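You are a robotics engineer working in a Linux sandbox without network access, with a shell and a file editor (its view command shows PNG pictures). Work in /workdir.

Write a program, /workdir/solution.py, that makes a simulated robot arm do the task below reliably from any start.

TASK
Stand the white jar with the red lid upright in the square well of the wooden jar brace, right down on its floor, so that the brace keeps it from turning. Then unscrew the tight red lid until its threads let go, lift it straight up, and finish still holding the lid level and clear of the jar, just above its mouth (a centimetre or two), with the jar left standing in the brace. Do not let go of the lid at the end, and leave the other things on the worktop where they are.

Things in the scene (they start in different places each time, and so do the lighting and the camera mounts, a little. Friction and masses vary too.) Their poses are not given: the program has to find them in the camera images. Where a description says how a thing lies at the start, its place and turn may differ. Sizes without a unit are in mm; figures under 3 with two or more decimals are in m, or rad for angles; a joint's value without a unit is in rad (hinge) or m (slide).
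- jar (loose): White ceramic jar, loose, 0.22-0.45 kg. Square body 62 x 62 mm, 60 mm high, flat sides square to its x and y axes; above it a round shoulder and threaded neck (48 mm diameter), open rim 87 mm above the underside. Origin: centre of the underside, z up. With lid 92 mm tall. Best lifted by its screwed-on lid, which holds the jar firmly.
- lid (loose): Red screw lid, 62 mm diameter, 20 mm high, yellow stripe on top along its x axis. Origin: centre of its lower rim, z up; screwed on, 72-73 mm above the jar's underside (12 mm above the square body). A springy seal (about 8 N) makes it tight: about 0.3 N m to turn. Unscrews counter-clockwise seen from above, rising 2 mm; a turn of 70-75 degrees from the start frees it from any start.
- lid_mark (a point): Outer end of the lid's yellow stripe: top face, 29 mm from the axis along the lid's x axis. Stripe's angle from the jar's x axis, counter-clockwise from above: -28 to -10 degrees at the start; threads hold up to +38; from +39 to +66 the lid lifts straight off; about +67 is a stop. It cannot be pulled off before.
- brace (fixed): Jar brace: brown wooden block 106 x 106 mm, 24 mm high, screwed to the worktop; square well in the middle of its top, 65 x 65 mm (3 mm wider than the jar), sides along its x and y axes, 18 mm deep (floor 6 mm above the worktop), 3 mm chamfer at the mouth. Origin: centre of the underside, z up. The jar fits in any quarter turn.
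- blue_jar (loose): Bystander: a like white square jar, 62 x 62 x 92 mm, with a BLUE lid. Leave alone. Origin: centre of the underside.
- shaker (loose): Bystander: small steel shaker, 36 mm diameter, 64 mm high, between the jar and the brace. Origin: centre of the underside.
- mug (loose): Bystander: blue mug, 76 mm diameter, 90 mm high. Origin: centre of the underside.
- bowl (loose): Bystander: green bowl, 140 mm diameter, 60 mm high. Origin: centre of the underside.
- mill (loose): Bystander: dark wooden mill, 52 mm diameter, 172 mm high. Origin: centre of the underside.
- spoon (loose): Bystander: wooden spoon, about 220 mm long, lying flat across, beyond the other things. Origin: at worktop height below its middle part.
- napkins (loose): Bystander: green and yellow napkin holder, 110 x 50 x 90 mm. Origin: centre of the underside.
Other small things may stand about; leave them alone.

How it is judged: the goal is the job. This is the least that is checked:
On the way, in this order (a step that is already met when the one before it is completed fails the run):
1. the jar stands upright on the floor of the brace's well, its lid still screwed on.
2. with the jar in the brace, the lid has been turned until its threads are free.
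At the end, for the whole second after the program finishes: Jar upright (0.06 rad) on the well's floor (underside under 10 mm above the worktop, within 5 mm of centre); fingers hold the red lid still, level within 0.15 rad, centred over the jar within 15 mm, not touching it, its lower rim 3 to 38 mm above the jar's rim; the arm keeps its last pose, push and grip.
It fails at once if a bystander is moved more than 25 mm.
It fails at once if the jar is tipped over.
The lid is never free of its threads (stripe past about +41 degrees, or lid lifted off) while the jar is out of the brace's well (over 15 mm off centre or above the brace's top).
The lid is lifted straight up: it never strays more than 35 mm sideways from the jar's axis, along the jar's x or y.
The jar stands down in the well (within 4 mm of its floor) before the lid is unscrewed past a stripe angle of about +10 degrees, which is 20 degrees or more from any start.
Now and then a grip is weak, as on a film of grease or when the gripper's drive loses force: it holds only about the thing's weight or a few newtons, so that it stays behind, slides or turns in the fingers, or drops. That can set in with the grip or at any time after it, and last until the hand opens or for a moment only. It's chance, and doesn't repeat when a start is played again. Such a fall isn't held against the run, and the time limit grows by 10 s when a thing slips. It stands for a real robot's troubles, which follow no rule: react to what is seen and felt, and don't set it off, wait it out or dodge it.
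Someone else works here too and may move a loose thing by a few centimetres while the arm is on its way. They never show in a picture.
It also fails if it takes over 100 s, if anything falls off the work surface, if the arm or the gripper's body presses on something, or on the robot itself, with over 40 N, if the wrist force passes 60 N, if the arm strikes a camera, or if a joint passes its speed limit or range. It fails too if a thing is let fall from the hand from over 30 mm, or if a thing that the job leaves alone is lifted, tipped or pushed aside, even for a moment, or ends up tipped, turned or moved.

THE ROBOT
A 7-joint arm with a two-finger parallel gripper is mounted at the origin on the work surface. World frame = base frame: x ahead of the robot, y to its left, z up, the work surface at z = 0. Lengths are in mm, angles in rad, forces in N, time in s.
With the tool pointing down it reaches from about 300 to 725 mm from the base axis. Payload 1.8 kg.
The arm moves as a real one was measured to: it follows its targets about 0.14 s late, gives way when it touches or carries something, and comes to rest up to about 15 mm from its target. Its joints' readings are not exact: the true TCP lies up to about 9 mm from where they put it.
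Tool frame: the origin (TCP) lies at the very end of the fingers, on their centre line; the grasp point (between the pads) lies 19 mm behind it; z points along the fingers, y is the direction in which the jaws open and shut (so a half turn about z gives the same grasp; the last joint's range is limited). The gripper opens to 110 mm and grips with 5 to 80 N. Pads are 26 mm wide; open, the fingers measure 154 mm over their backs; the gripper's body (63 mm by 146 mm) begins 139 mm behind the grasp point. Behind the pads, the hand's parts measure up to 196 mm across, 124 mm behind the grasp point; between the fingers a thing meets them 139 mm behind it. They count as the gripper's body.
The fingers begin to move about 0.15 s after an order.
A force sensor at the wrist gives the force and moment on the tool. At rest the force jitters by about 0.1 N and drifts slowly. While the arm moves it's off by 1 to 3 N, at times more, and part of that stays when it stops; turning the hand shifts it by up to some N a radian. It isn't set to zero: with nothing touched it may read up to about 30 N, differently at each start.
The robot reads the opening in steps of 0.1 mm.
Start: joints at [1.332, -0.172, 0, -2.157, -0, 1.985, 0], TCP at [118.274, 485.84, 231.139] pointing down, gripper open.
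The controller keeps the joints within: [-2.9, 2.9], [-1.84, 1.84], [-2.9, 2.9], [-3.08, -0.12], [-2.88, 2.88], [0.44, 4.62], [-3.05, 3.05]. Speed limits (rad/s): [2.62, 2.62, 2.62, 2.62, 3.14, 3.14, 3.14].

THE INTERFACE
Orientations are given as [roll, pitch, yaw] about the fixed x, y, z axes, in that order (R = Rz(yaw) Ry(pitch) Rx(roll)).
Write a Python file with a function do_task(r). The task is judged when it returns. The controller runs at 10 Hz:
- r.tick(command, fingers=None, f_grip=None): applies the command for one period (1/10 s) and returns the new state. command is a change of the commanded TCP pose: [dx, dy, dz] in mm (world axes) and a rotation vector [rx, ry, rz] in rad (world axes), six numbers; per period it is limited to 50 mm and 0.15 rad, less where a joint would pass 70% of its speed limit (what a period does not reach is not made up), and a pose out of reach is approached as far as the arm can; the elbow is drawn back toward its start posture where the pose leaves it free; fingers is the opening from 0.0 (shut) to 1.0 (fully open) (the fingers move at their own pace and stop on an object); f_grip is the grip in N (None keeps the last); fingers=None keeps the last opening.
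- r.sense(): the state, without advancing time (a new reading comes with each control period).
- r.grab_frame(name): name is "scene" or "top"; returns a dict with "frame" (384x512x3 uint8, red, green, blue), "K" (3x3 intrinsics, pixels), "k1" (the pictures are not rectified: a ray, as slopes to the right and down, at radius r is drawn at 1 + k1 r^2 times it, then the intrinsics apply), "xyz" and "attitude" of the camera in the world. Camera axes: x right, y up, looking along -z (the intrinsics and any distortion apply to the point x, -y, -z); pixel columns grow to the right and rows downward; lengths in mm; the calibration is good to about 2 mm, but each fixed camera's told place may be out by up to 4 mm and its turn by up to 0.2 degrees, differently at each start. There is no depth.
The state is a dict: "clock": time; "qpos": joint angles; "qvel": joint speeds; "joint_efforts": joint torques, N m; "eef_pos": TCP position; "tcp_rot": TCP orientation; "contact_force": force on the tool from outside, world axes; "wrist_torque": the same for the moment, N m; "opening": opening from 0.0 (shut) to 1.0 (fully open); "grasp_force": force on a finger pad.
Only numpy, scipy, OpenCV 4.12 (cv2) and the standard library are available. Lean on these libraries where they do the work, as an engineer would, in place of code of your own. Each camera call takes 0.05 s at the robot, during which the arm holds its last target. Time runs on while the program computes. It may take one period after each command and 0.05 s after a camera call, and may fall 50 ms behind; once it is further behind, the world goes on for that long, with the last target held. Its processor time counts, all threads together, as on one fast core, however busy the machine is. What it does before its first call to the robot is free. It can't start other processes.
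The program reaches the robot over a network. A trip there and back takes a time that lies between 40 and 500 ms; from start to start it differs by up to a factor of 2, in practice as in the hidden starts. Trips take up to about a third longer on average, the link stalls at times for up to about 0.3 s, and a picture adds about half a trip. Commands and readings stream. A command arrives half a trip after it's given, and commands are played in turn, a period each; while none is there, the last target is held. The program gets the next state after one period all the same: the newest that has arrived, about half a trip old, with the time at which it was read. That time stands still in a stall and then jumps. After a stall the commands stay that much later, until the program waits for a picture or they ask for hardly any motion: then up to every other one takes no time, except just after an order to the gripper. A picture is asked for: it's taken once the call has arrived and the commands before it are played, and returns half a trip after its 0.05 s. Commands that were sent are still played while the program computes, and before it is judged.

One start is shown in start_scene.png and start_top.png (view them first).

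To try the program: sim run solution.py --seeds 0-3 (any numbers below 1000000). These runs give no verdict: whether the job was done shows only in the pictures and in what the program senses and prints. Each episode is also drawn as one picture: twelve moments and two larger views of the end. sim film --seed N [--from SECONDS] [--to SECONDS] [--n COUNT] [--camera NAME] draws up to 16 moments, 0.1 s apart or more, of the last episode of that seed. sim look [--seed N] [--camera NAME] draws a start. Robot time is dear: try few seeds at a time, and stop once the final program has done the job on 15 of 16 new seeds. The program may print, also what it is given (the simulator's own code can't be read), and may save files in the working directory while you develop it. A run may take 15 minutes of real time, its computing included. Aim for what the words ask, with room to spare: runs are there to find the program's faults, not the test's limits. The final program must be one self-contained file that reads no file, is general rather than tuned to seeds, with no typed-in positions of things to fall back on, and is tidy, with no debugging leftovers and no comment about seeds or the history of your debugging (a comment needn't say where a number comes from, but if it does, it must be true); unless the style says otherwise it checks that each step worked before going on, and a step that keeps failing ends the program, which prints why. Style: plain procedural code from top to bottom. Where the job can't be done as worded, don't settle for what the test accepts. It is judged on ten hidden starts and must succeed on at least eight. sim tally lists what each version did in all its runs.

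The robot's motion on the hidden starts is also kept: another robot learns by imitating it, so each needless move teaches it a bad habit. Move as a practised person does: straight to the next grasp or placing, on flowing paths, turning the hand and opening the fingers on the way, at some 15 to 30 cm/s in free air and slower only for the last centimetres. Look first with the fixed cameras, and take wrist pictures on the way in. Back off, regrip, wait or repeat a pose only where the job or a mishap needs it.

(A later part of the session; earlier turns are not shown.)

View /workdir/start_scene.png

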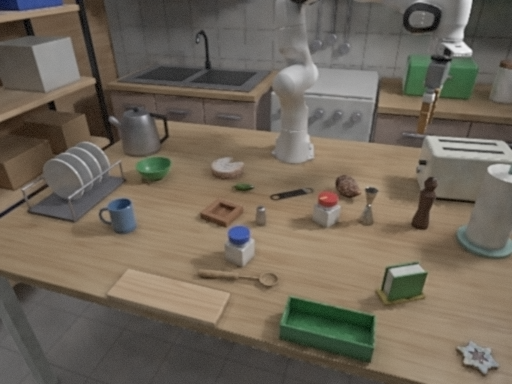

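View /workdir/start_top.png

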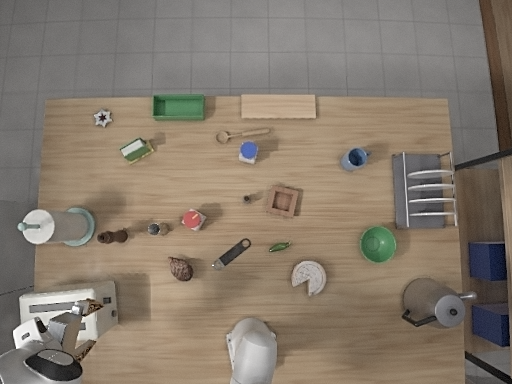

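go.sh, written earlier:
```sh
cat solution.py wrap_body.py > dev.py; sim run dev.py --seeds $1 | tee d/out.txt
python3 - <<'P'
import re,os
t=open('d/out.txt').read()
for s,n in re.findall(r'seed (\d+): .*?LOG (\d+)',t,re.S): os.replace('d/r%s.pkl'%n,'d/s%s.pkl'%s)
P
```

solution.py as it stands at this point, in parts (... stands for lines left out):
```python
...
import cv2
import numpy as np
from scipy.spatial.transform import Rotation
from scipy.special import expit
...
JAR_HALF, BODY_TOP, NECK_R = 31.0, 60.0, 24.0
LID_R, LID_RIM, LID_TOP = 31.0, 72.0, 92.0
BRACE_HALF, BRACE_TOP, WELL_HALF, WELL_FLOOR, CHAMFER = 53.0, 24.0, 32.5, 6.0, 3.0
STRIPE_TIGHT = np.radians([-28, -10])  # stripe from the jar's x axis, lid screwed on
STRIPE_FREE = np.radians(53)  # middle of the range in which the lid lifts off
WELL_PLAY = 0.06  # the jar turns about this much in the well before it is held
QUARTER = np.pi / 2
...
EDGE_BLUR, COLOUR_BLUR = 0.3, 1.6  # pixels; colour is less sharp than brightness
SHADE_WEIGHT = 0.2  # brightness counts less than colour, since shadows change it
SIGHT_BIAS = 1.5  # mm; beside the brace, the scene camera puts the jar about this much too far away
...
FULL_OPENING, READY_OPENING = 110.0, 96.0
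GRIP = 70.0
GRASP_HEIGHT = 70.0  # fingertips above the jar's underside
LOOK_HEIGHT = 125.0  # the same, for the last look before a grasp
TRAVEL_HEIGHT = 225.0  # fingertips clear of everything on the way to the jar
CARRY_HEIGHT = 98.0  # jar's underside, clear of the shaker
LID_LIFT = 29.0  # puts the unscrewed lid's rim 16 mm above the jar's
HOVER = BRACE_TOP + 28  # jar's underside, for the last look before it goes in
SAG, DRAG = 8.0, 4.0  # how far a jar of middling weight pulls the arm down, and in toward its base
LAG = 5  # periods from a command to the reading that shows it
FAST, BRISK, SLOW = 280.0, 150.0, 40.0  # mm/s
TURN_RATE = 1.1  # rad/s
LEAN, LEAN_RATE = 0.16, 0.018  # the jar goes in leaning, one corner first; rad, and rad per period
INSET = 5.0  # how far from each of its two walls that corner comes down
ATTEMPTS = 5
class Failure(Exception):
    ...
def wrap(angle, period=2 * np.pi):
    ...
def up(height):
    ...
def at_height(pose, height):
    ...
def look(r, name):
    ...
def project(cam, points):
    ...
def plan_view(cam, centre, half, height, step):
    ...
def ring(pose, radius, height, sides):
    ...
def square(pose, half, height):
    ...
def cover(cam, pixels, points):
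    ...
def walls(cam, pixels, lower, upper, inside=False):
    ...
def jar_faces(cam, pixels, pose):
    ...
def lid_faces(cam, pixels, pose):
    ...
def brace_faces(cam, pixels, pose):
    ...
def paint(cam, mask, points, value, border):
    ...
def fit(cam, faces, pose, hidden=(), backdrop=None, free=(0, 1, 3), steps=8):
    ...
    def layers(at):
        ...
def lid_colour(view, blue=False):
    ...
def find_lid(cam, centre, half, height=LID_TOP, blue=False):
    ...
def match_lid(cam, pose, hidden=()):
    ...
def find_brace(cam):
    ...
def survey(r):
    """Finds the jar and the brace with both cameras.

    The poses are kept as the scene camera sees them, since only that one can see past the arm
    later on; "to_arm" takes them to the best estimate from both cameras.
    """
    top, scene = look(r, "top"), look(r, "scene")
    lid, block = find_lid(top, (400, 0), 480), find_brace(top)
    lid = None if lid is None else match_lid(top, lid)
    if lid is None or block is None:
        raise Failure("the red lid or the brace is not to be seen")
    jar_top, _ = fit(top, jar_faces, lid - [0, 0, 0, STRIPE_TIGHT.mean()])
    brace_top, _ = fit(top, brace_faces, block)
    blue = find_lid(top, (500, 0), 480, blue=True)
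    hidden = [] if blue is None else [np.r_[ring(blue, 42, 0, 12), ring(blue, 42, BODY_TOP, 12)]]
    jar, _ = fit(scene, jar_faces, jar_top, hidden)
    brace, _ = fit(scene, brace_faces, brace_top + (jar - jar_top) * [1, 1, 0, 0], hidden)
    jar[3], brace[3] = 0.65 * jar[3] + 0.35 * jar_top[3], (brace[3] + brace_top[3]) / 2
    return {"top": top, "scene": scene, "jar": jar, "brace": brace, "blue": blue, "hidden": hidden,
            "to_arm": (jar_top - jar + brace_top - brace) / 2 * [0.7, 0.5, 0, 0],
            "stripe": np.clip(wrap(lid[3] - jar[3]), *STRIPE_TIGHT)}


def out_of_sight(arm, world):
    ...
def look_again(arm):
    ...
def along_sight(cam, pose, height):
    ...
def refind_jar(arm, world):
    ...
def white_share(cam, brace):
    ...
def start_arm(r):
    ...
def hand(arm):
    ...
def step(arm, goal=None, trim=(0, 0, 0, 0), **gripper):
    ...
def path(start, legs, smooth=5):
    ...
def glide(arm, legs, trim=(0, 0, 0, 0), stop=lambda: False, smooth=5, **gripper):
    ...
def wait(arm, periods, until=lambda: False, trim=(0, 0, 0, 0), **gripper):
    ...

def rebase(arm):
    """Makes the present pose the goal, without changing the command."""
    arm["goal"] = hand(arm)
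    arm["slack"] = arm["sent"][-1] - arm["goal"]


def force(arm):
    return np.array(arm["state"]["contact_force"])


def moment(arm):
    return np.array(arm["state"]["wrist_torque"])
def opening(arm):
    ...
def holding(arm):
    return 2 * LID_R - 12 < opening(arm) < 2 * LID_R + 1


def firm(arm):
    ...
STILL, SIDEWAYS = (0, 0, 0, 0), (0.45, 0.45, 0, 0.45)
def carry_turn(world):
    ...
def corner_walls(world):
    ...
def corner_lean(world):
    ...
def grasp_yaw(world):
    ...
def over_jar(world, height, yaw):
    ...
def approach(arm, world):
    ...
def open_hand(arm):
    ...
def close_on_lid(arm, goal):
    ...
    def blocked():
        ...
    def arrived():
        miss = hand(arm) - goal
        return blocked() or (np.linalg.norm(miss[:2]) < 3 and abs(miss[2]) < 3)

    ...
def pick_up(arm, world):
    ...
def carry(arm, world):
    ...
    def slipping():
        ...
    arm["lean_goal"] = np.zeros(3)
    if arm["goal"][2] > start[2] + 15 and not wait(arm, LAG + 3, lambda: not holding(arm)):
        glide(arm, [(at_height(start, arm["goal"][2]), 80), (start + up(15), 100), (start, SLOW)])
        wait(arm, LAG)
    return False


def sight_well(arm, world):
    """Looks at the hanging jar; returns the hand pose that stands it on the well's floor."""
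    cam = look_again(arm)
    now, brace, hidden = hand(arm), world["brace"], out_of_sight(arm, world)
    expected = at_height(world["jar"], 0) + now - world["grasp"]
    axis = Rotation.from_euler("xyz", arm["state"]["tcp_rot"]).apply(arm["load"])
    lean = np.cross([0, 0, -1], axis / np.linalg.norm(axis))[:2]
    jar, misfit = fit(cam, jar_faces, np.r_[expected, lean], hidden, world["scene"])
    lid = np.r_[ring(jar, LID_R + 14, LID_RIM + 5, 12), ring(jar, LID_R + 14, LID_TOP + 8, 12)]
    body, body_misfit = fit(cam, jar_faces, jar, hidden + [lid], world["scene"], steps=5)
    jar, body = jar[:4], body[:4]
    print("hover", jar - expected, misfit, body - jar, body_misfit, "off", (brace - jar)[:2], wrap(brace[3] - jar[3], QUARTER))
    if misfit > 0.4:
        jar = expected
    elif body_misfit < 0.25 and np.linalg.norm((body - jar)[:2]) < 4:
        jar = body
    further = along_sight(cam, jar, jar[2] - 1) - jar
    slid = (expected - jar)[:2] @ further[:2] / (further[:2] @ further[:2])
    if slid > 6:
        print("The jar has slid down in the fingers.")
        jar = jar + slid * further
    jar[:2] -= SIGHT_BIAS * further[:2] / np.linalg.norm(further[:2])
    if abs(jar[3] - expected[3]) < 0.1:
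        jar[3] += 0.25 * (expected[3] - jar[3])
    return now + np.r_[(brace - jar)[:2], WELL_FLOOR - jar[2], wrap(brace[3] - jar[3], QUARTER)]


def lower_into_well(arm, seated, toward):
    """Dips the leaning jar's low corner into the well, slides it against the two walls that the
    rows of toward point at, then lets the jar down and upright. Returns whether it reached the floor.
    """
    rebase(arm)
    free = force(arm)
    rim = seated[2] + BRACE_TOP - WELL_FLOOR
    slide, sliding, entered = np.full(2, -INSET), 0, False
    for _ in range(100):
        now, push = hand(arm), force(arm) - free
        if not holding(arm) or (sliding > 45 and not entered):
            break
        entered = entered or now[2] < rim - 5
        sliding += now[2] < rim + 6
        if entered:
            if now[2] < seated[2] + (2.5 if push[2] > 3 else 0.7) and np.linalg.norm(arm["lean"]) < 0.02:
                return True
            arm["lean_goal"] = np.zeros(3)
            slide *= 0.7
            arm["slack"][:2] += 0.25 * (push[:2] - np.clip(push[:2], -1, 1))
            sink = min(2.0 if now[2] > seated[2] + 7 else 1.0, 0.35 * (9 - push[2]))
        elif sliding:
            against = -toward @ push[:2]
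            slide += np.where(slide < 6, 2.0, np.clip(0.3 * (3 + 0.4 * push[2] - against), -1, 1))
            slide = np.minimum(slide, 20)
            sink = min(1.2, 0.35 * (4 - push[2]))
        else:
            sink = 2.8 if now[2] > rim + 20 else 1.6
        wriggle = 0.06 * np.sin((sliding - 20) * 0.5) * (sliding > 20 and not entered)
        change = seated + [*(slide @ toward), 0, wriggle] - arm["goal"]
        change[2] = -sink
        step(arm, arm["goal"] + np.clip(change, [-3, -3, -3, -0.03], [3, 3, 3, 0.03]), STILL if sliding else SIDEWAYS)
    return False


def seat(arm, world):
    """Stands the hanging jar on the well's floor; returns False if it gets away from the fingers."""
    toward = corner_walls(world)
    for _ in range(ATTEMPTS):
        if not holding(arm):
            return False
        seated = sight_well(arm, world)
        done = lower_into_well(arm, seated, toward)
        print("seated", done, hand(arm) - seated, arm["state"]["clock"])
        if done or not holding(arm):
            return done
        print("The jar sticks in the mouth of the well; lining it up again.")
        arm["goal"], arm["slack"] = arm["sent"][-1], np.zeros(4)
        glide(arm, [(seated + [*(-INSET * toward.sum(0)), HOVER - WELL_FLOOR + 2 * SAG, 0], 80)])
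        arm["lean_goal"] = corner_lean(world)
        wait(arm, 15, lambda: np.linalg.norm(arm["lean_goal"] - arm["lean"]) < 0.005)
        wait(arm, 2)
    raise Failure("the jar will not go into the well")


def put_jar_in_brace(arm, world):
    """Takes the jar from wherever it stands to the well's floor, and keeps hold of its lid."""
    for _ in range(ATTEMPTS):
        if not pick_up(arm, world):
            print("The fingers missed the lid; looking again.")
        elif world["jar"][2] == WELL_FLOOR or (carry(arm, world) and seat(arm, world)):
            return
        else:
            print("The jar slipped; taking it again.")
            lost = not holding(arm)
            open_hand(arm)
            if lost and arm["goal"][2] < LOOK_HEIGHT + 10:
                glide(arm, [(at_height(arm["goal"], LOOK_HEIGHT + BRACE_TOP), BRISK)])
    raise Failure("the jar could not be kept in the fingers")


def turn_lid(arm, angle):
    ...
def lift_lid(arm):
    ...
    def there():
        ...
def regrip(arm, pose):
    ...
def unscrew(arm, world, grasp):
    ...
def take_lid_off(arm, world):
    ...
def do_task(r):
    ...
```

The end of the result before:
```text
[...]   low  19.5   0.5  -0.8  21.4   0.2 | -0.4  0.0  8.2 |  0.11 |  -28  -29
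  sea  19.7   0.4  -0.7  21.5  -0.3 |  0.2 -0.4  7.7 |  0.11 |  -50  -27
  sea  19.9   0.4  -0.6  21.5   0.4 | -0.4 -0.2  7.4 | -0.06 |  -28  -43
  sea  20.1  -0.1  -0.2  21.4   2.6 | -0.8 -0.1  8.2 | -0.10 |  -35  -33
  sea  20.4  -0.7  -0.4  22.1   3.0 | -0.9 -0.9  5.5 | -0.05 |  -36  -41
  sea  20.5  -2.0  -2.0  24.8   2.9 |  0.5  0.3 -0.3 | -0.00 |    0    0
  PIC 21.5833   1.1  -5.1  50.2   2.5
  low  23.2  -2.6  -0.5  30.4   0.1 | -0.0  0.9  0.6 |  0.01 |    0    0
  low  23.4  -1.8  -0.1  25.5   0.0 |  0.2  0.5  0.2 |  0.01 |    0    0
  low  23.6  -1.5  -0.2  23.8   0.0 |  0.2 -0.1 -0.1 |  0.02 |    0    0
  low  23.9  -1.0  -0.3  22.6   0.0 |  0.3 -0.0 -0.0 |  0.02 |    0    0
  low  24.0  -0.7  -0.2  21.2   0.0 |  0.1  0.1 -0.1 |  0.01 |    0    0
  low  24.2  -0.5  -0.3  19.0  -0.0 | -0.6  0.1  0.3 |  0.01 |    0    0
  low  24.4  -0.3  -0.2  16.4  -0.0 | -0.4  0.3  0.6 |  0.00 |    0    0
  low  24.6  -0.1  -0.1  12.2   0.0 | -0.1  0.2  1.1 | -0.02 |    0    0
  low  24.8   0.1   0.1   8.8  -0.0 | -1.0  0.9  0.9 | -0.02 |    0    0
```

```bash
cd /workdir && cat > lg4.py <<'P'
import pickle,numpy as np,sys
from scipy.spatial.transform import Rotation as Ro
F=lambda a,f:' '.join(f%x for x in a)
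for sd in sys.argv[1:]:
  L,P=pickle.load(open('d/s%s.pkl'%sd,'rb'))
  g=[L[i][2] for i in range(1,len(L)) if L[i][0].endswith('carry') and L[i][0]!=L[i-1][0]][-1];z0=g['eef_pos'][2]
  load=Ro.from_euler('xyz',g['tcp_rot']).inv().apply([0,0,-z0])
  H=lambda s:np.r_[s['eef_pos']+Ro.from_euler('xyz',s['tcp_rot']).apply(load),np.degrees(s['tcp_rot'][2])]
  i0=[i for i in range(len(L)-1) if L[i][0]=='PIC' and L[i+1][0].startswith('lower') and L[i][2]['clock']>g['clock']][0]
  p0=H(L[i0][2]); a=np.arctan2(p0[1],p0[0]); M=np.array([[np.cos(a),np.sin(a)],[-np.sin(a),np.cos(a)]])
  print('seed',sd,p0[:2].round())
  for i in range(i0-2,i0+24,2):
    t,c,s=L[i]; h=H(s)
    print('   ',t[:3],'cmd',F(M@(c[:2]-p0[:2]),'%5.1f'),'hand',F(M@(h[:2]-p0[:2]),'%5.1f'),'z %.0f'%h[2],'tilt',F(M@Ro.from_euler('xyz',s['tcp_rot']).as_matrix()[:2,2]*57.3,'%4.1f'))
    if h[2]<25: break
P
python3 lg4.py 1 2 3 4 6 7 9 10 11 12 13
```

```text
seed 1 [588. 185.]
    pic cmd   7.7  -4.0 hand  -2.5   4.4 z 62 tilt -0.8  0.9
    PIC cmd   7.7  -4.0 hand   0.0   0.0 z 44 tilt -1.1  0.6
    low cmd   8.8  -5.5 hand   0.0  -0.3 z 44 tilt -1.1  0.6
    low cmd   8.8  -5.4 hand   0.0  -0.4 z 44 tilt -1.1  0.6
    low cmd   9.2  -5.6 hand   0.8  -3.0 z 44 tilt -1.0  0.4
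    low cmd   8.8  -3.9 hand   2.2  -4.9 z 40 tilt -1.0  0.3
    low cmd   7.8  -2.7 hand   3.1  -4.9 z 34 tilt -1.0  0.3
    low cmd   7.3  -2.1 hand   3.5  -5.3 z 31 tilt -1.0  0.2
    low cmd   6.5  -0.5 hand   3.4  -4.7 z 29 tilt -1.0  0.1
    low cmd   5.9  -0.3 hand   2.7  -3.7 z 27 tilt -1.0 -0.1
    low cmd   5.8   0.3 hand   2.0  -3.4 z 25 tilt -1.0 -0.2
    low cmd   5.6   0.9 hand   1.7  -2.8 z 24 tilt -1.0 -0.2
seed 2 [503. -59.]
    pic cmd   6.2   1.0 hand  -0.3   1.1 z 56 tilt -1.0 -0.5
    PIC cmd   6.2   1.0 hand   0.0   0.0 z 48 tilt -1.1 -0.8
    low cmd   8.3   2.1 hand   0.0   0.1 z 48 tilt -1.1 -0.8
    low cmd   8.3   2.0 hand   0.6   0.5 z 48 tilt -1.0 -0.8
    low cmd   8.4   2.0 hand   2.0   0.9 z 46 tilt -0.9 -0.8
    low cmd   8.1   2.3 hand   2.6   0.3 z 40 tilt -0.9 -1.0
    low cmd   8.0   2.8 hand   2.1  -0.5 z 34 tilt -1.0 -1.1
    low cmd   8.2   3.3 hand   2.4  -0.1 z 30 tilt -1.0 -1.1
    low cmd   8.0   3.4 hand   2.3   0.6 z 27 tilt -1.0 -1.0
    low cmd   7.9   3.3 hand   2.3   1.1 z 24 tilt -1.0 -1.0
seed 3 [519. 103.]
    pic cmd   4.8  -2.3 hand  -1.6   0.2 z 58 tilt -0.9  0.5
    PIC cmd   4.8  -2.3 hand   0.0   0.0 z 47 tilt -1.1  0.7
    low cmd   3.5   1.4 hand   0.0  -0.1 z 47 tilt -1.1  0.7
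    low cmd   3.5   1.5 hand   0.1   0.2 z 47 tilt -1.1  0.7
    low cmd   2.9   2.4 hand  -0.3   3.1 z 45 tilt -1.0  0.6
    low cmd   2.9   1.8 hand  -1.2   4.0 z 40 tilt -1.0  0.6
    low cmd   3.4   1.4 hand  -1.9   3.9 z 34 tilt -1.0  0.7
    low cmd   3.5   1.8 hand  -2.1   4.1 z 31 tilt -1.0  0.7
    low cmd   3.7   1.5 hand  -1.6   3.6 z 29 tilt -1.0  0.7
    low cmd   3.7   1.6 hand  -1.3   3.7 z 25 tilt -1.0  0.7
    low cmd   3.6   1.6 hand  -0.3   3.6 z 22 tilt -0.9  0.7
seed 4 [ 454. -167.]
    pic cmd   7.2   0.8 hand  -0.2   2.0 z 56 tilt -1.0 -0.2
    PIC cmd   7.2   0.8 hand   0.0   0.0 z 47 tilt -1.2 -0.6
    low cmd  11.3   3.8 hand   0.0   0.1 z 47 tilt -1.2 -0.6
    low cmd  11.3   3.7 hand   0.2   0.3 z 47 tilt -1.2 -0.7
    low cmd  11.8   4.2 hand   2.3   1.9 z 46 tilt -0.9 -0.7
    low cmd  12.3   4.5 hand   3.7   1.9 z 42 tilt -0.9 -0.9
    low cmd  11.6   4.9 hand   4.8   1.3 z 36 tilt -1.0 -1.0
    low cmd  11.3   5.6 hand   5.6   1.8 z 31 tilt -1.0 -1.0
    low cmd  10.9   5.6 hand   5.3   2.2 z 26 tilt -1.1 -1.0
    low cmd  10.6   5.8 hand   4.8   2.6 z 25 tilt -1.1 -1.0
seed 6 [ 458. -142.]
    car cmd   7.7   2.9 hand   0.4   0.3 z 58 tilt -0.9 -0.8
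    PIC cmd   7.7   2.9 hand   0.0   0.0 z 47 tilt -1.2 -1.1
    low cmd  11.1   7.7 hand   0.0   0.1 z 47 tilt -1.2 -1.1
    low cmd  11.1   7.6 hand   0.6   1.7 z 47 tilt -1.1 -1.0
    low cmd  11.1   7.1 hand   2.6   6.0 z 45 tilt -0.9 -0.9
    low cmd  11.4   6.4 hand   3.4   6.4 z 42 tilt -1.0 -1.0
    low cmd  11.0   6.2 hand   3.7   4.7 z 34 tilt -1.0 -1.0
    low cmd  11.0   6.8 hand   3.8   4.2 z 29 tilt -1.1 -1.0
    low cmd  11.0   6.9 hand   3.5   4.0 z 26 tilt -1.1 -1.0
    low cmd  10.2   6.6 hand   3.8   4.0 z 26 tilt -1.0 -1.0
    low cmd   9.0   6.3 hand   3.8   4.0 z 26 tilt -1.0 -1.0
    low cmd   7.2   5.7 hand   3.7   3.9 z 26 tilt -1.0 -0.9
    low cmd   5.0   5.2 hand   3.6   3.8 z 26 tilt -1.0 -0.9
seed 7 [554. 143.]
    pic cmd   7.4  -4.2 hand  -4.3   2.5 z 75 tilt -0.6  0.8
    PIC cmd   7.4  -4.2 hand   0.0   0.0 z 45 tilt -1.1  0.7
    low cmd  13.0  -6.3 hand   0.0  -0.3 z 45 tilt -1.1  0.7
    low cmd  13.9  -6.4 hand   0.1  -0.4 z 45 tilt -1.1  0.7
    low cmd  14.9  -6.4 hand   1.7  -3.6 z 44 tilt -1.0  0.6
    low cmd  17.1  -5.1 hand   3.1  -5.2 z 39 tilt -0.9  0.6
    low cmd  17.0  -4.1 hand   4.1  -4.8 z 33 tilt -1.0  0.6
    low cmd  17.6  -3.9 hand   5.1  -4.2 z 29 tilt -1.0  0.6
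    low cmd  18.1  -3.5 hand   5.4  -3.2 z 26 tilt -1.0  0.6
    low cmd  18.1  -3.5 hand   5.9  -2.8 z 25 tilt -1.0  0.5
    low cmd  18.2  -3.4 hand   6.2  -2.8 z 24 tilt -1.0  0.4
seed 9 [631. 204.]
    car cmd   3.7  -0.9 hand  -0.2   1.9 z 54 tilt -1.0  1.1
    PIC cmd   3.7  -0.9 hand   0.0   0.0 z 46 tilt -1.0  0.5
    low cmd   3.8  -1.0 hand   0.0  -0.3 z 46 tilt -1.0  0.5
    low cmd   3.8  -0.9 hand   0.0  -0.3 z 46 tilt -1.0  0.5
    low cmd   3.7  -0.6 hand   0.3  -2.1 z 44 tilt -0.9  0.3
    low cmd   3.8   0.6 hand  -0.2  -2.8 z 39 tilt -0.9  0.1
    low cmd   4.1   1.4 hand  -0.4  -3.3 z 34 tilt -0.9 -0.0
    low cmd   4.1   2.4 hand  -0.5  -3.4 z 30 tilt -0.9 -0.1
    low cmd   4.4   3.4 hand  -0.2  -2.9 z 28 tilt -0.9 -0.3
    low cmd   4.3   4.1 hand   0.1  -2.6 z 27 tilt -0.9 -0.4
    low cmd   4.2   4.6 hand   0.2  -1.6 z 25 tilt -0.9 -0.4
    low cmd   4.2   4.7 hand   0.3  -0.8 z 24 tilt -0.9 -0.4
seed 10 [ 585. -125.]
    pic cmd   5.2   1.0 hand   0.7  -1.9 z 76 tilt -0.9 -0.5
    PIC cmd   5.2   1.0 hand   0.0   0.0 z 46 tilt -1.2 -0.4
    low cmd   6.7   0.4 hand   0.0   0.2 z 46 tilt -1.1 -0.4
    low cmd   6.7   0.3 hand   0.0   0.2 z 46 tilt -1.1 -0.4
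    low cmd   7.3   0.0 hand   0.7   0.1 z 45 tilt -1.1 -0.3
    low cmd   7.3  -0.2 hand   1.4   0.0 z 42 tilt -1.0 -0.3
    low cmd   7.0  -0.3 hand   1.4   0.1 z 39 tilt -1.0 -0.2
    low cmd   7.3  -0.7 hand   1.6   0.3 z 32 tilt -1.0 -0.2
    low cmd   7.0  -1.0 hand   1.8   0.3 z 26 tilt -1.0 -0.1
    low cmd   7.0  -1.3 hand   1.7   0.5 z 23 tilt -1.0 -0.1
seed 11 [ 367. -263.]
    pic cmd   5.9   2.1 hand   0.8   2.7 z 66 tilt -0.6  0.0
    PIC cmd   5.9   2.1 hand   0.0   0.0 z 51 tilt -0.9 -0.9
    low cmd   9.9   4.2 hand   0.0   0.1 z 51 tilt -0.8 -0.9
    low cmd   9.8   4.2 hand   0.2   0.3 z 51 tilt -0.8 -0.9
    low cmd  10.4   3.9 hand   2.4   2.6 z 50 tilt -0.6 -0.7
    low cmd  10.6   3.5 hand   4.0   3.2 z 44 tilt -0.7 -0.8
    low cmd   9.9   3.2 hand   4.9   2.5 z 38 tilt -0.8 -0.8
    low cmd   9.6   3.5 hand   5.5   2.0 z 33 tilt -0.8 -0.8
    low cmd   9.2   3.5 hand   5.0   1.7 z 29 tilt -0.8 -0.9
    low cmd   9.1   3.7 hand   4.5   1.8 z 26 tilt -0.8 -0.9
    low cmd   9.1   3.7 hand   4.2   2.1 z 23 tilt -0.8 -0.8
seed 12 [588. 203.]
    car cmd   6.1  -2.1 hand  -3.1   5.4 z 64 tilt -0.8  1.2
    PIC cmd   6.1  -2.1 hand   0.0   0.0 z 47 tilt -1.0  0.8
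    low cmd   5.6   1.1 hand   0.0  -0.4 z 47 tilt -1.0  0.7
    low cmd   5.6   1.3 hand   0.0  -0.4 z 47 tilt -1.0  0.7
    low cmd   5.3   2.7 hand   0.6   0.4 z 46 tilt -0.9  0.6
    low cmd   4.6   3.2 hand   1.4   1.6 z 43 tilt -0.8  0.5
    low cmd   4.0   3.1 hand   1.3   1.1 z 38 tilt -0.8  0.4
    low cmd   3.6   4.5 hand   0.9   1.5 z 32 tilt -0.9  0.2
    low cmd   3.3   4.6 hand   0.2   1.4 z 28 tilt -0.9  0.1
    low cmd   3.4   5.3 hand  -0.2   0.9 z 27 tilt -0.9  0.0
    low cmd   3.4   6.3 hand  -0.5   1.3 z 26 tilt -0.9 -0.1
    low cmd   3.4   6.4 hand  -0.4   1.4 z 23 tilt -0.8 -0.2
seed 13 [533. 189.]
    car cmd   4.9  -3.4 hand  -2.5   2.7 z 62 tilt -0.8  1.1
    PIC cmd   4.9  -3.4 hand   0.0   0.0 z 47 tilt -1.0  1.0
    low cmd   2.7   1.5 hand   0.0  -0.3 z 47 tilt -1.0  1.0
    low cmd   2.7   1.7 hand  -0.0  -0.3 z 47 tilt -1.0  1.0
    low cmd   1.9   2.7 hand   0.1   3.2 z 46 tilt -1.0  0.9
    low cmd   1.1   2.0 hand  -1.0   6.5 z 43 tilt -0.9  0.9
    low cmd   1.7   0.7 hand  -1.8   6.0 z 37 tilt -0.9  0.8
    low cmd   1.5   1.3 hand  -2.7   6.2 z 32 tilt -0.9  0.8
    low cmd   1.9   0.7 hand  -3.0   4.6 z 27 tilt -1.0  0.8
    low cmd   2.2   1.3 hand  -2.5   3.8 z 24 tilt -0.9  0.7
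```

```bash
cd /workdir && cp solution.py v_lean.py && cp v_level.py solution.py && python3 - <<'P'
t=open('solution.py').read()
def rep(a,b):
    global t
    assert t.count(a)==1,(t.count(a),a)
    t=t.replace(a,b)
rep('SIGHT_BIAS = 2.0','SIGHT_BIAS = 1.7')
rep('SENSOR_TO_TCP = 350.0  # lever of a sideways force on the fingertips\n',
    'SENSOR_TO_JAR = 0.42  # m; lever of a sideways force on the held jar\'s underside\nWRIST_TO_JAR = 300.0  # how far that underside shifts per radian that the wrist gives\n')
rep('''    later on; "to_arm" takes them to the best estimate from both cameras.
''','''    later on; "to_arm" takes them to the best estimate from both cameras. "top_brace" and "to_top"
    keep the top camera's own view of the brace and the jar.
''')
rep('''[0.7, 0.5, 0, 0],
''','''[0.7, 0.5, 0, 0],
            "top_brace": brace_top, "to_top": jar_top - jar,
''')
a=t.index('def sight_well'); b=t.index('def put_jar_in_brace')
t=t[:a]+'''def sight_well(arm, world):
    """Looks at the hanging jar; returns the hand pose that stands it on the well's floor.

    The picture is weak along the line of sight, so there it is averaged with dead reckoning.
    """
    cam = look_again(arm)
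    now, brace, hidden = hand(arm), world["brace"], out_of_sight(arm, world)
    expected = at_height(world["jar"], 0) + now - world["grasp"]
    jar, misfit = fit(cam, jar_faces, expected, hidden, world["scene"])
    lid = np.r_[ring(jar, LID_R + 14, LID_RIM + 5, 12), ring(jar, LID_R + 14, LID_TOP + 8, 12)]
    body, body_misfit = fit(cam, jar_faces, jar, hidden + [lid], world["scene"], steps=5)
    print("hover", jar - expected, misfit, body - jar, body_misfit, "off", (brace - jar)[:2], wrap(brace[3] - jar[3], QUARTER))
    if misfit > 0.4:
        jar = expected
    elif body_misfit < 0.25 and np.linalg.norm((body - jar)[:2]) < 4:
        jar = body
    further = along_sight(cam, jar, jar[2] - 1) - jar
    slid = (expected - jar)[:2] @ further[:2] / (further[:2] @ further[:2])
    if slid > 6:
        print("The jar has slid down in the fingers.")
        jar = jar + slid * further
    seated = now + np.r_[(brace - jar)[:2], WELL_FLOOR - jar[2], wrap(brace[3] - jar[3], QUARTER)]
    sight = further[:2] / np.linalg.norm(further[:2])
    seated[:2] += SIGHT_BIAS * sight
    reckoned = world["top_brace"] + (world["grasp"] - world["jar"] - world["to_top"]) / 2
    print("reckoned", (reckoned - seated)[:2] @ sight, "aim", seated)
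    seated[:2] += 0.55 * np.clip((reckoned - seated)[:2] @ sight, -6, 6) * sight
    return seated


def lower_into_well(arm, seated):
    """Lowers the jar onto the well's floor, giving way to the sideways push of chamfer and walls.

    Returns whether it got there and, if not, the x, y to try next: a step from where it was held
    up, away from the side that the wrist's moment shows it to rest on.
    """
    rebase(arm)
    free_force, free_moment = force(arm), moment(arm)
    rim = seated[2] + BRACE_TOP - WELL_FLOOR
    across = np.array([-seated[1], seated[0]]) / np.linalg.norm(seated[:2])
    tilts, touched, away, held_up = [tool_axis(arm)[:2] @ across] * 4, None, np.zeros(2), 0
    for _ in range(70):
        now, push, twist = hand(arm), force(arm) - free_force, moment(arm) - free_moment
        if not holding(arm) or held_up > 9:
            break
        if now[2] < seated[2] + (3 if push[2] > 3 else 0.7):
            return True, None
        entered = now[2] < rim - 5
        held_up = held_up + 1 if push[2] > 5 else 0
        if push[2] > 1.5 and now[2] < rim + 8:
            touched = now[:2] if touched is None else touched
            away += [twist[1] + SENSOR_TO_JAR * push[0], SENSOR_TO_JAR * push[1] - twist[0]]
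        if entered or touched is not None:
            arm["slack"][:2] += 0.4 * (push[:2] - np.clip(push[:2], -0.3, 0.3))
            near_floor = now[2] < seated[2] + 6 and push[2] < 1.5
            sink = 1.0 if near_floor else min(2.5 if entered else 1.7, 0.35 * (9 - push[2]))
            step(arm, arm["goal"] - up(sink))
            continue
        # The wrist creeps sideways after the carry; aim ahead of that by the link's delay.
        tilts = tilts[1:] + [tool_axis(arm)[:2] @ across]
        creep = WRIST_TO_JAR * (tilts[-1] - tilts[0]) / 3 * (LAG + 1)
        change = seated - [*(np.clip(creep, -3, 3) * across), 0, 0] - arm["goal"]
        change[2] = -2.6 if now[2] > rim + 19 else -0.8 if np.linalg.norm((now - seated)[:2]) > 1.5 else -1.7
        step(arm, arm["goal"] + np.clip(change, [-3, -3, -3, -0.03], [3, 3, 3, 0.03]), SIDEWAYS)
    if touched is None:
        return False, seated[:2]
    return False, touched + 3 * away / np.linalg.norm(away)


def seat(arm, world):
    """Stands the hanging jar on the well's floor; returns False if it gets away from the fingers."""
    shift = np.zeros(4)
    for _ in range(ATTEMPTS + 3):
        if not holding(arm):
            return False
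        seated = sight_well(arm, world)
        done, better = lower_into_well(arm, seated + shift)
        print("seated", done, hand(arm) - seated, arm["state"]["clock"])
        if done or not holding(arm):
            return done
        print("The jar rests on the mouth of the well; lining it up again.")
        shift[:2] = better - seated[:2]
        print("shift", shift)
        arm["goal"], arm["slack"] = arm["sent"][-1], np.zeros(4)
        above = seated + shift + up(HOVER - WELL_FLOOR + SAG)
        above[:2] *= 1 + DRAG / np.linalg.norm(above[:2])
        glide(arm, [(above, 100)])
        wait(arm, 3)
    raise Failure("the jar will not go into the well")


'''+t[b:]
rep('''def force(arm):''','''def tool_axis(arm):
    return Rotation.from_euler("xyz", arm["state"]["tcp_rot"]).apply([0, 0, 1])


def force(arm):''')
rep('np.linalg.norm(miss[:2]) < 3 and','np.linalg.norm(miss[:2]) < 4 and')
rep('< opening(arm) < 2 * LID_R + 1','< opening(arm) < 2 * LID_R - 0.5')
open('solution.py','w').write(t)
P
bash go.sh 4,5,8,9,15,16 | grep -v "drawn\|printed\|LOG"
```

```text
seed 4: ran (59.14 s, 0.97 s of it while the program computed)
  peaks (forces smoothed over 0.04 s; joint_speed as a share of its limit): {'wrist_N': 8.98, 'joint_speed': 0.21}
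    [502.48 131.38   0.    -0.53] [ 451.07 -168.23    0.      1.25] [6.19 0.66 0.   0.  ] -14.133697172619948
    refind [-1.34 -0.35  0.   -0.01] 0.1982358140553104
    grip [ 2.65  2.58  2.   -0.  ] 57.39113122171946 69.85821875462534
    hover [-1.48  1.63  0.   -0.02] 0.16218653090685545 [-0.47  0.03  0.   -0.  ] 0.10657578368924948 off [8.09 1.09] 0.02270354820702636
    reckoned 1.5716554028747256 aim [ 460.31 -167.34   78.     -0.28]
    seated False [ 1.47  2.18 16.76  0.  ] 13.4333
    The jar rests on the mouth of the well; lining it up again.
    shift [1.44 2.93 0.   0.  ]
    hover [-1.19  0.93  0.   -0.01] 0.1633791375126979 [-0.85  0.13  0.   -0.01] 0.10535325683522842 off [-0.45  0.59] -0.01601364197355659
    reckoned 1.893767468384203 aim [ 460.4  -166.74   78.     -0.29]
    seated False [-0.94  0.81 14.03 -0.  ] 19.6917
    The jar rests on the mouth of the well; lining it up again.
    shift [-3.17  2.95  0.    0.  ]
    hover [-1.93  0.78  0.   -0.01] 0.16833175407396092 [-1.09  0.14  0.   -0.01] 0.11856727056837822 off [ 4.21 -1.99] -0.00221347370297309
    reckoned 2.8521922923247485 aim [ 461.38 -166.6    78.     -0.29]
    seated False [-1.88  2.39 15.8   0.  ] 25.65
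    The jar rests on the mouth of the well; lining it up again.
    shift [-1.41  4.79  0.    0.  ]
    hover [-1.28  0.84  0.   -0.  ] 0.17638453904486753 [-1.75  0.06  0.   -0.01] 0.11538564674785386 off [ 1.58 -2.74] -0.018849606188542367
    reckoned 2.8647932391880118 aim [ 461.39 -166.58   78.     -0.29]
    seated False [-0.96  4.12 15.81 -0.  ] 31.6583
    The jar rests on the mouth of the well; lining it up again.
    shift [-0.4   3.18  0.    0.  ]
    hover [-1.46  0.88  0.    0.01] 0.1682943167677158 [-1.22 -0.22  0.   -0.01] 0.1163350752462868 off [ 0.37 -2.05] -0.017891455888901397
    reckoned 2.643268989850692 aim [ 461.04 -166.35   78.     -0.3 ]
    seated False [-0.65  2.21 15.62 -0.  ] 38.0667
    The jar rests on the mouth of the well; lining it up again.
    shift [-1.46  5.8   0.    0.  ]
    hover [-1.16  0.81  0.   -0.  ] 0.1730308288767204 [-1.32 -0.01  0.   -0.01] 0.1112669715252315 off [ 2.03 -3.02] 0.004307282156437164
    reckoned 2.4027941698983986 aim [ 460.84 -166.49   78.     -0.29]
    seated False [-1.    5.97 16.09  0.  ] 44.3
    The jar rests on the mouth of the well; lining it up again.
    shift [0.04 6.66 0.   0.  ]
    hover [-1.91  0.98  0.   -0.  ] 0.17279502680651534 [-1.29 -0.09  0.   -0.  ] 0.11612287740714147 off [ 1.29 -4.09] -0.012336798307795771
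    reckoned 3.0254197823954185 aim [ 461.55 -166.56   78.     -0.3 ]
    seated False [ 0.45  5.46 14.75 -0.  ] 50.4333
    The jar rests on the mouth of the well; lining it up again.
    shift [-3.47  5.44  0.    0.  ]
    hover [-2.48  0.71  0.    0.03] 0.16592249377237428 [-1.18 -0.19  0.   -0.  ] 0.1017400623113808 off [ 4.61 -3.93] -0.026381785548849734
    reckoned 3.5990460843656877 aim [ 462.02 -166.2    78.     -0.33]
    seated False [-1.93  4.97 16.15 -0.  ] 56.3
    The jar rests on the mouth of the well; lining it up again.
    shift [-1.45  6.67  0.    0.  ]
    Stopped: the jar will not go into the well
seed 5: ran (67.33 s, 1.06 s of it while the program computed)
  peaks (forces smoothed over 0.04 s; joint_speed as a share of its limit): {'wrist_N': 9.04, 'joint_speed': 0.28}
    [ 545.76 -251.84    0.      0.03] [530.78 332.68   0.     1.11] [0.92 2.58 0.   0.  ] -19.008400481422722
    refind [-0.27 -0.42  0.    0.  ] 0.11522410019448873
    grip [ 2.81  0.12 -2.93  0.01] 58.31493212669684 70.62547752504557
    hover [ 3.09 -6.47  0.   -0.  ] 0.14894853088555232 [ 0.13 -0.07  0.   -0.01] 0.10396844969442497 off [3.25 7.24] -0.004784092987784039
    reckoned -3.2516948857760117 aim [529.6  341.95  73.07  -0.8 ]
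    seated False [-0.47  1.99 15.5  -0.  ] 16.7083
    The jar rests on the mouth of the well; lining it up again.
    shift [-1.51 -1.96  0.    0.  ]
    hover [ 1.82 -6.05  0.   -0.01] 0.14384994696329245 [ 0.08 -0.06  0.   -0.01] 0.10232072535021236 off [-2.98  4.54] 0.005528196552561759
    reckoned -1.9397521913602767 aim [530.92 341.52  73.07  -0.8 ]
    seated False [-1.26 -1.78 15.32  0.  ] 23.1667
    The jar rests on the mouth of the well; lining it up again.
    shift [-1.85 -0.97  0.    0.  ]
    hover [ 1.53 -6.04  0.   -0.02] 0.1399729568794337 [ 0.18 -0.19  0.   -0.01] 0.09869173491645412 off [-3.04  3.88] 0.006621260908418414
    reckoned -1.7618109161613005 aim [531.1  341.65  73.07  -0.79]
    seated False [-1.75  0.25 15.26  0.  ] 29.85
    The jar rests on the mouth of the well; lining it up again.
    shift [-4.7   1.22  0.    0.  ]
    hover [ 1.5  -6.11  0.   -0.01] 0.14344570982996008 [ 0.19 -0.17  0.   -0.01] 0.09748628100931728 off [0.15 1.2 ] -0.013468709417023383
    reckoned -1.7606972886155656 aim [531.13 341.7   73.07  -0.8 ]
    seated False [-4.48 -0.04 16.31 -0.  ] 36.6167
    The jar rests on the mouth of the well; lining it up again.
    shift [-3.77 -1.16  0.    0.  ]
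    hover [ 1.39 -6.11  0.   -0.01] 0.13677222675067832 [ 0.25 -0.16  0.   -0.  ] 0.09489488121138527 off [0.59 1.52] 0.007115131219182835
    reckoned -1.7036037353711624 aim [531.18 341.69  73.07  -0.8 ]
    seated False [-2.73 -0.07 15.33  0.  ] 43.5
    The jar rests on the mouth of the well; lining it up again.
    shift [-4.46  1.05  0.    0.  ]
    hover [ 1.57 -6.37  0.   -0.02] 0.13960820887370307 [ 0.11 -0.1   0.   -0.01] 0.0949282783910883 off [0.76 0.14] -0.003467072138976679
    reckoned -1.7638637619757482 aim [531.13 341.9   73.07  -0.8 ]
    seated False [-4.15 -0.39 16.31  0.  ] 50.2
    The jar rests on the mouth of the well; lining it up again.
    shift [-4.79 -2.82  0.    0.  ]
    hover [ 1.38 -6.23  0.   -0.01] 0.1411998851164075 [ 0.08 -0.2   0.   -0.  ] 0.09860201945618528 off [1.69 3.13] -0.005670969819620009
    reckoned -1.52101868636615 aim [531.35 341.85  73.07  -0.8 ]
    seated False [-3.39 -1.97 15.23  0.  ] 57.4833
    The jar rests on the mouth of the well; lining it up again.
    shift [-2.65 -4.49  0.    0.  ]
    hover [ 1.2  -6.09  0.   -0.01] 0.140271698706465 [ 0.12 -0.18  0.   -0.01] 0.09748853511558028 off [-0.02  4.18] -0.0012651905784197837
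    reckoned -1.3674381763371417 aim [531.5  341.69  73.07  -0.79]
    seated False [-1.73 -3.76 15.52  0.  ] 64.5083
    The jar rests on the mouth of the well; lining it up again.
    shift [-2.3  -2.55  0.    0.  ]
    Stopped: the jar will not go into the well
seed 8: ran (64.58 s, 0.96 s of it while the program computed)
  peaks (forces smoothed over 0.04 s; joint_speed as a share of its limit): {'wrist_N': 8.29, 'joint_speed': 0.17}
    [493.38 203.39   0.     0.27] [ 573.5  -198.11    0.      1.45] [-4.43 -0.61  0.   -0.  ] -25.38563309857354
    refind [-0.98  0.58  0.   -0.01] 0.16049399347241466
    grip [ 1.7   2.95  2.07 -0.  ] 57.96850678733031 69.99992272675627
    hover [-2.06  0.81  0.   -0.06] 0.1438284194406189 [-0.02  0.32  0.   -0.02] 0.12985550938413473 off [6.94 1.96] 0.05693715383802811
    reckoned 0.8169138133490805 aim [ 571.38 -197.74   78.07   -0.32]
    seated False [ 1.62  1.69 18.84  0.02] 13.5167
    The jar rests on the mouth of the well; lining it up again.
    shift [-0.61  3.23  0.    0.  ]
    hover [-2.02  1.34  0.   -0.04] 0.13771051404805987 [ 0.18  0.54  0.   -0.01] 0.11540656403464977 off [-2.3  -7.17] -0.050084687771499325
    reckoned 0.23079498539205176 aim [ 571.13 -198.49   78.07   -0.35]
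    seated False [-0.72 -0.47 14.07 -0.  ] 20.8083
    The jar rests on the mouth of the well; lining it up again.
    shift [-4.08  1.49  0.    0.  ]
    hover [-1.83  1.19  0.   -0.04] 0.13333171076878522 [ 0.07  0.62  0.   -0.01] 0.11035071548020244 off [ 0.94 -4.61] -0.017585126079228353
    reckoned 0.2020717995122576 aim [ 571.06 -198.42   78.07   -0.36]
    seated False [-2.62  1.59 16.74  0.  ] 27.575
    The jar rests on the mouth of the well; lining it up again.
    shift [-3.97  0.85  0.    0.  ]
    hover [-2.07  1.6   0.   -0.04] 0.13973585852151119 [-0.17  0.38  0.   -0.01] 0.11562237553626974 off [ 1.5  -2.87] -0.016497970296188047
    reckoned 0.5254481363060943 aim [ 571.53 -198.59   78.07   -0.35]
    seated False [-2.35  0.98 16.74 -0.  ] 34.0583
    The jar rests on the mouth of the well; lining it up again.
    shift [-4.04  2.25  0.    0.  ]
    hover [-2.18  1.5   0.   -0.03] 0.1337531774430852 [ 0.02  0.4   0.   -0.01] 0.10661679651235137 off [ 1.65 -3.19] -0.0224296290396242
    reckoned 0.49925856545043457 aim [ 571.45 -198.51   78.07   -0.37]
    seated False [-2.31  2.38 16.85 -0.  ] 40.6917
    The jar rests on the mouth of the well; lining it up again.
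    shift [-3.98  4.46  0.    0.  ]
    hover [-1.83  1.19  0.   -0.04] 0.13255532977226014 [ 0.    0.51  0.   -0.01] 0.11146227691998598 off [ 1.58 -4.39] -0.007054914215814723
    reckoned 0.31428321993444286 aim [ 571.12 -198.31   78.07   -0.36]
    seated False [-0.84  4.52 16.88 -0.  ] 47.725
    The jar rests on the mouth of the well; lining it up again.
    shift [-2.46  6.6   0.    0.  ]
    hover [-2.    1.3   0.   -0.04] 0.1418299725056453 [ 0.12  0.38  0.   -0.  ] 0.12226270999701513 off [ 0.86 -6.06] -0.008144665768221593
    reckoned 0.36855226127372065 aim [ 571.18 -198.29   78.07   -0.36]
    seated False [ 0.19  5.98 16.98 -0.  ] 54.675
    The jar rests on the mouth of the well; lining it up again.
    shift [-0.69  6.06  0.    0.  ]
    hover [-2.06  1.16  0.   -0.03] 0.14384361170823928 [ 0.17  0.6   0.   -0.01] 0.12399657808448708 off [-0.97 -5.39] -0.012548609438551406
    reckoned 0.33742937567987 aim [ 571.18 -198.37   78.07   -0.36]
    seated False [ 1.78  5.27 16.76 -0.  ] 61.6833
    The jar rests on the mouth of the well; lining it up again.
    shift [1.1  6.98 0.   0.  ]
    Stopped: the jar will not go into the well
seed 9: ran (28.57 s, 0.55 s of it while the program computed)
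  peaks (forces smoothed over 0.04 s; joint_speed as a share of its limit): {'wrist_N': 8.02, 'joint_speed': 0.34}
    [ 565.73 -204.81    0.      0.04] [627.74 202.4    0.     0.43] [ 3.34  0.46  0.   -0.  ] -25.431691741706665
    refind [-1.03 -0.79  0.   -0.01] 0.14606629604591573
    grip [ 2.86 -0.46 -3.28 -0.  ] 58.31493212669684 73.05601332991536
    hover [ 0.53 -1.52  0.    0.  ] 0.11091588509973527 [ 0.1  -0.05  0.    0.  ] 0.07396630512002114 off [2.31 0.05] -0.009009890690760969
    reckoned -0.6528248480375592 aim [631.62 203.75  72.72  -0.8 ]
    seated False [-0.91  5.09 14.37 -0.  ] 16.0333
    The jar rests on the mouth of the well; lining it up again.
    shift [-0.34  3.89  0.    0.  ]
    hover [ 0.43 -1.63  0.   -0.01] 0.1066940607142761 [ 0.48 -0.62  0.    0.02] 0.07253389409602876 off [-3.74 -0.29] 0.02629574919554245
    reckoned -0.8336679265663661 aim [631.34 204.43  72.72  -0.8 ]
    seated True [-0.73  3.18  0.32 -0.  ] 22.775
    stripe 55.22879216310737 [-2.91  0.25  8.    0.96] 58.08398190045249
    lifted [ 2.08 -0.88 27.96  0.01] [ 2.08  0.45 26.91  0.01] 0.24521536988473677 0.928082191780822 0.9212328767123288 58.08398190045249
    Done: the jar stands in the brace and its lid is held above it.
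seed 15: ran (27.41 s, 0.53 s of it while the program computed)
  peaks (forces smoothed over 0.04 s; joint_speed as a share of its limit): {'wrist_N': 9.37, 'joint_speed': 0.34}
    [525.08 350.71   0.    -0.17] [ 620.6  -220.69    0.      1.42] [-2.17 -1.93  0.    0.  ] -17.65855358102994
    refind [-0.03 -0.58  0.    0.01] 0.20260863400415005
    grip [ 1.91  2.57 -2.38 -0.  ] 57.622081447963794 70.00442570528264
    hover [-2.74  4.54  0.   -0.04] 0.1188115931252236 [-0.12 -0.01  0.   -0.  ] 0.08769989178432488 off [ 4.01 -3.01] 0.03863675597027427
    reckoned 4.810553624765411 aim [ 621.74 -225.45   73.62   -0.2 ]
    seated False [ 0.35 -0.5  14.77  0.01] 15.5
    The jar rests on the mouth of the well; lining it up again.
    shift [ 0.18 -2.72  0.    0.  ]
    hover [-2.55  6.05  0.   -0.04] 0.12587997724405442 [0.36 0.27 0.   0.  ] 0.09505059174025932 off [-2.36  0.13] -0.013715189177096576
    reckoned 3.2992320366422554 aim [ 621.08 -227.25   73.62   -0.2 ]
    seated True [ 1.56 -1.03  1.   -0.  ] 21.8417
    stripe 55.26252985080746 [-1.61 -2.38  8.   -0.61] 57.622081447963794
    lifted [ 0.63 -2.7  28.02  0.01] [ 0.63 -2.56 27.2   0.01] 0.22471632484423695 0.9849246231155779 0.9899497487437185 57.622081447963794
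    Done: the jar stands in the brace and its lid is held above it.
seed 16: ran (22.11 s, 0.45 s of it while the program computed)
  peaks (forces smoothed over 0.04 s; joint_speed as a share of its limit): {'wrist_N': 5.31, 'joint_speed': 0.35}
    [ 513.38 -355.08    0.     -0.06] [594.14 188.86   0.     0.36] [-8.39 -3.99  0.   -0.  ] -25.17356746182035
    refind [0.24 0.44 0.   0.01] 0.12200713282241954
    grip [ 3.49 -1.36 -1.74  0.  ] 58.31493212669684 70.02654728625203
    hover [-0.78 -6.41  0.    0.  ] 0.1388017761571134 [0.24 0.01 0.   0.  ] 0.06709457926895633 off [6.3  3.72] -0.0074843769233498
    reckoned 5.605127011315684 aim [588.11 189.65  74.26  -0.77]
    seated True [ 0.77 -0.3  -0.71 -0.  ] 16.4167
    stripe 56.38450903942478 [-4.26 -1.58  8.    0.98] 58.31493212669684
    lifted [ 2.61 -1.53 27.58  0.01] [ 2.61 -0.43 26.31  0.01] 0.19740773541792883 0.9049429657794676 0.9049429657794676 58.31493212669684
    Done: the jar stands in the brace and its lid is held above it.
6 run
```

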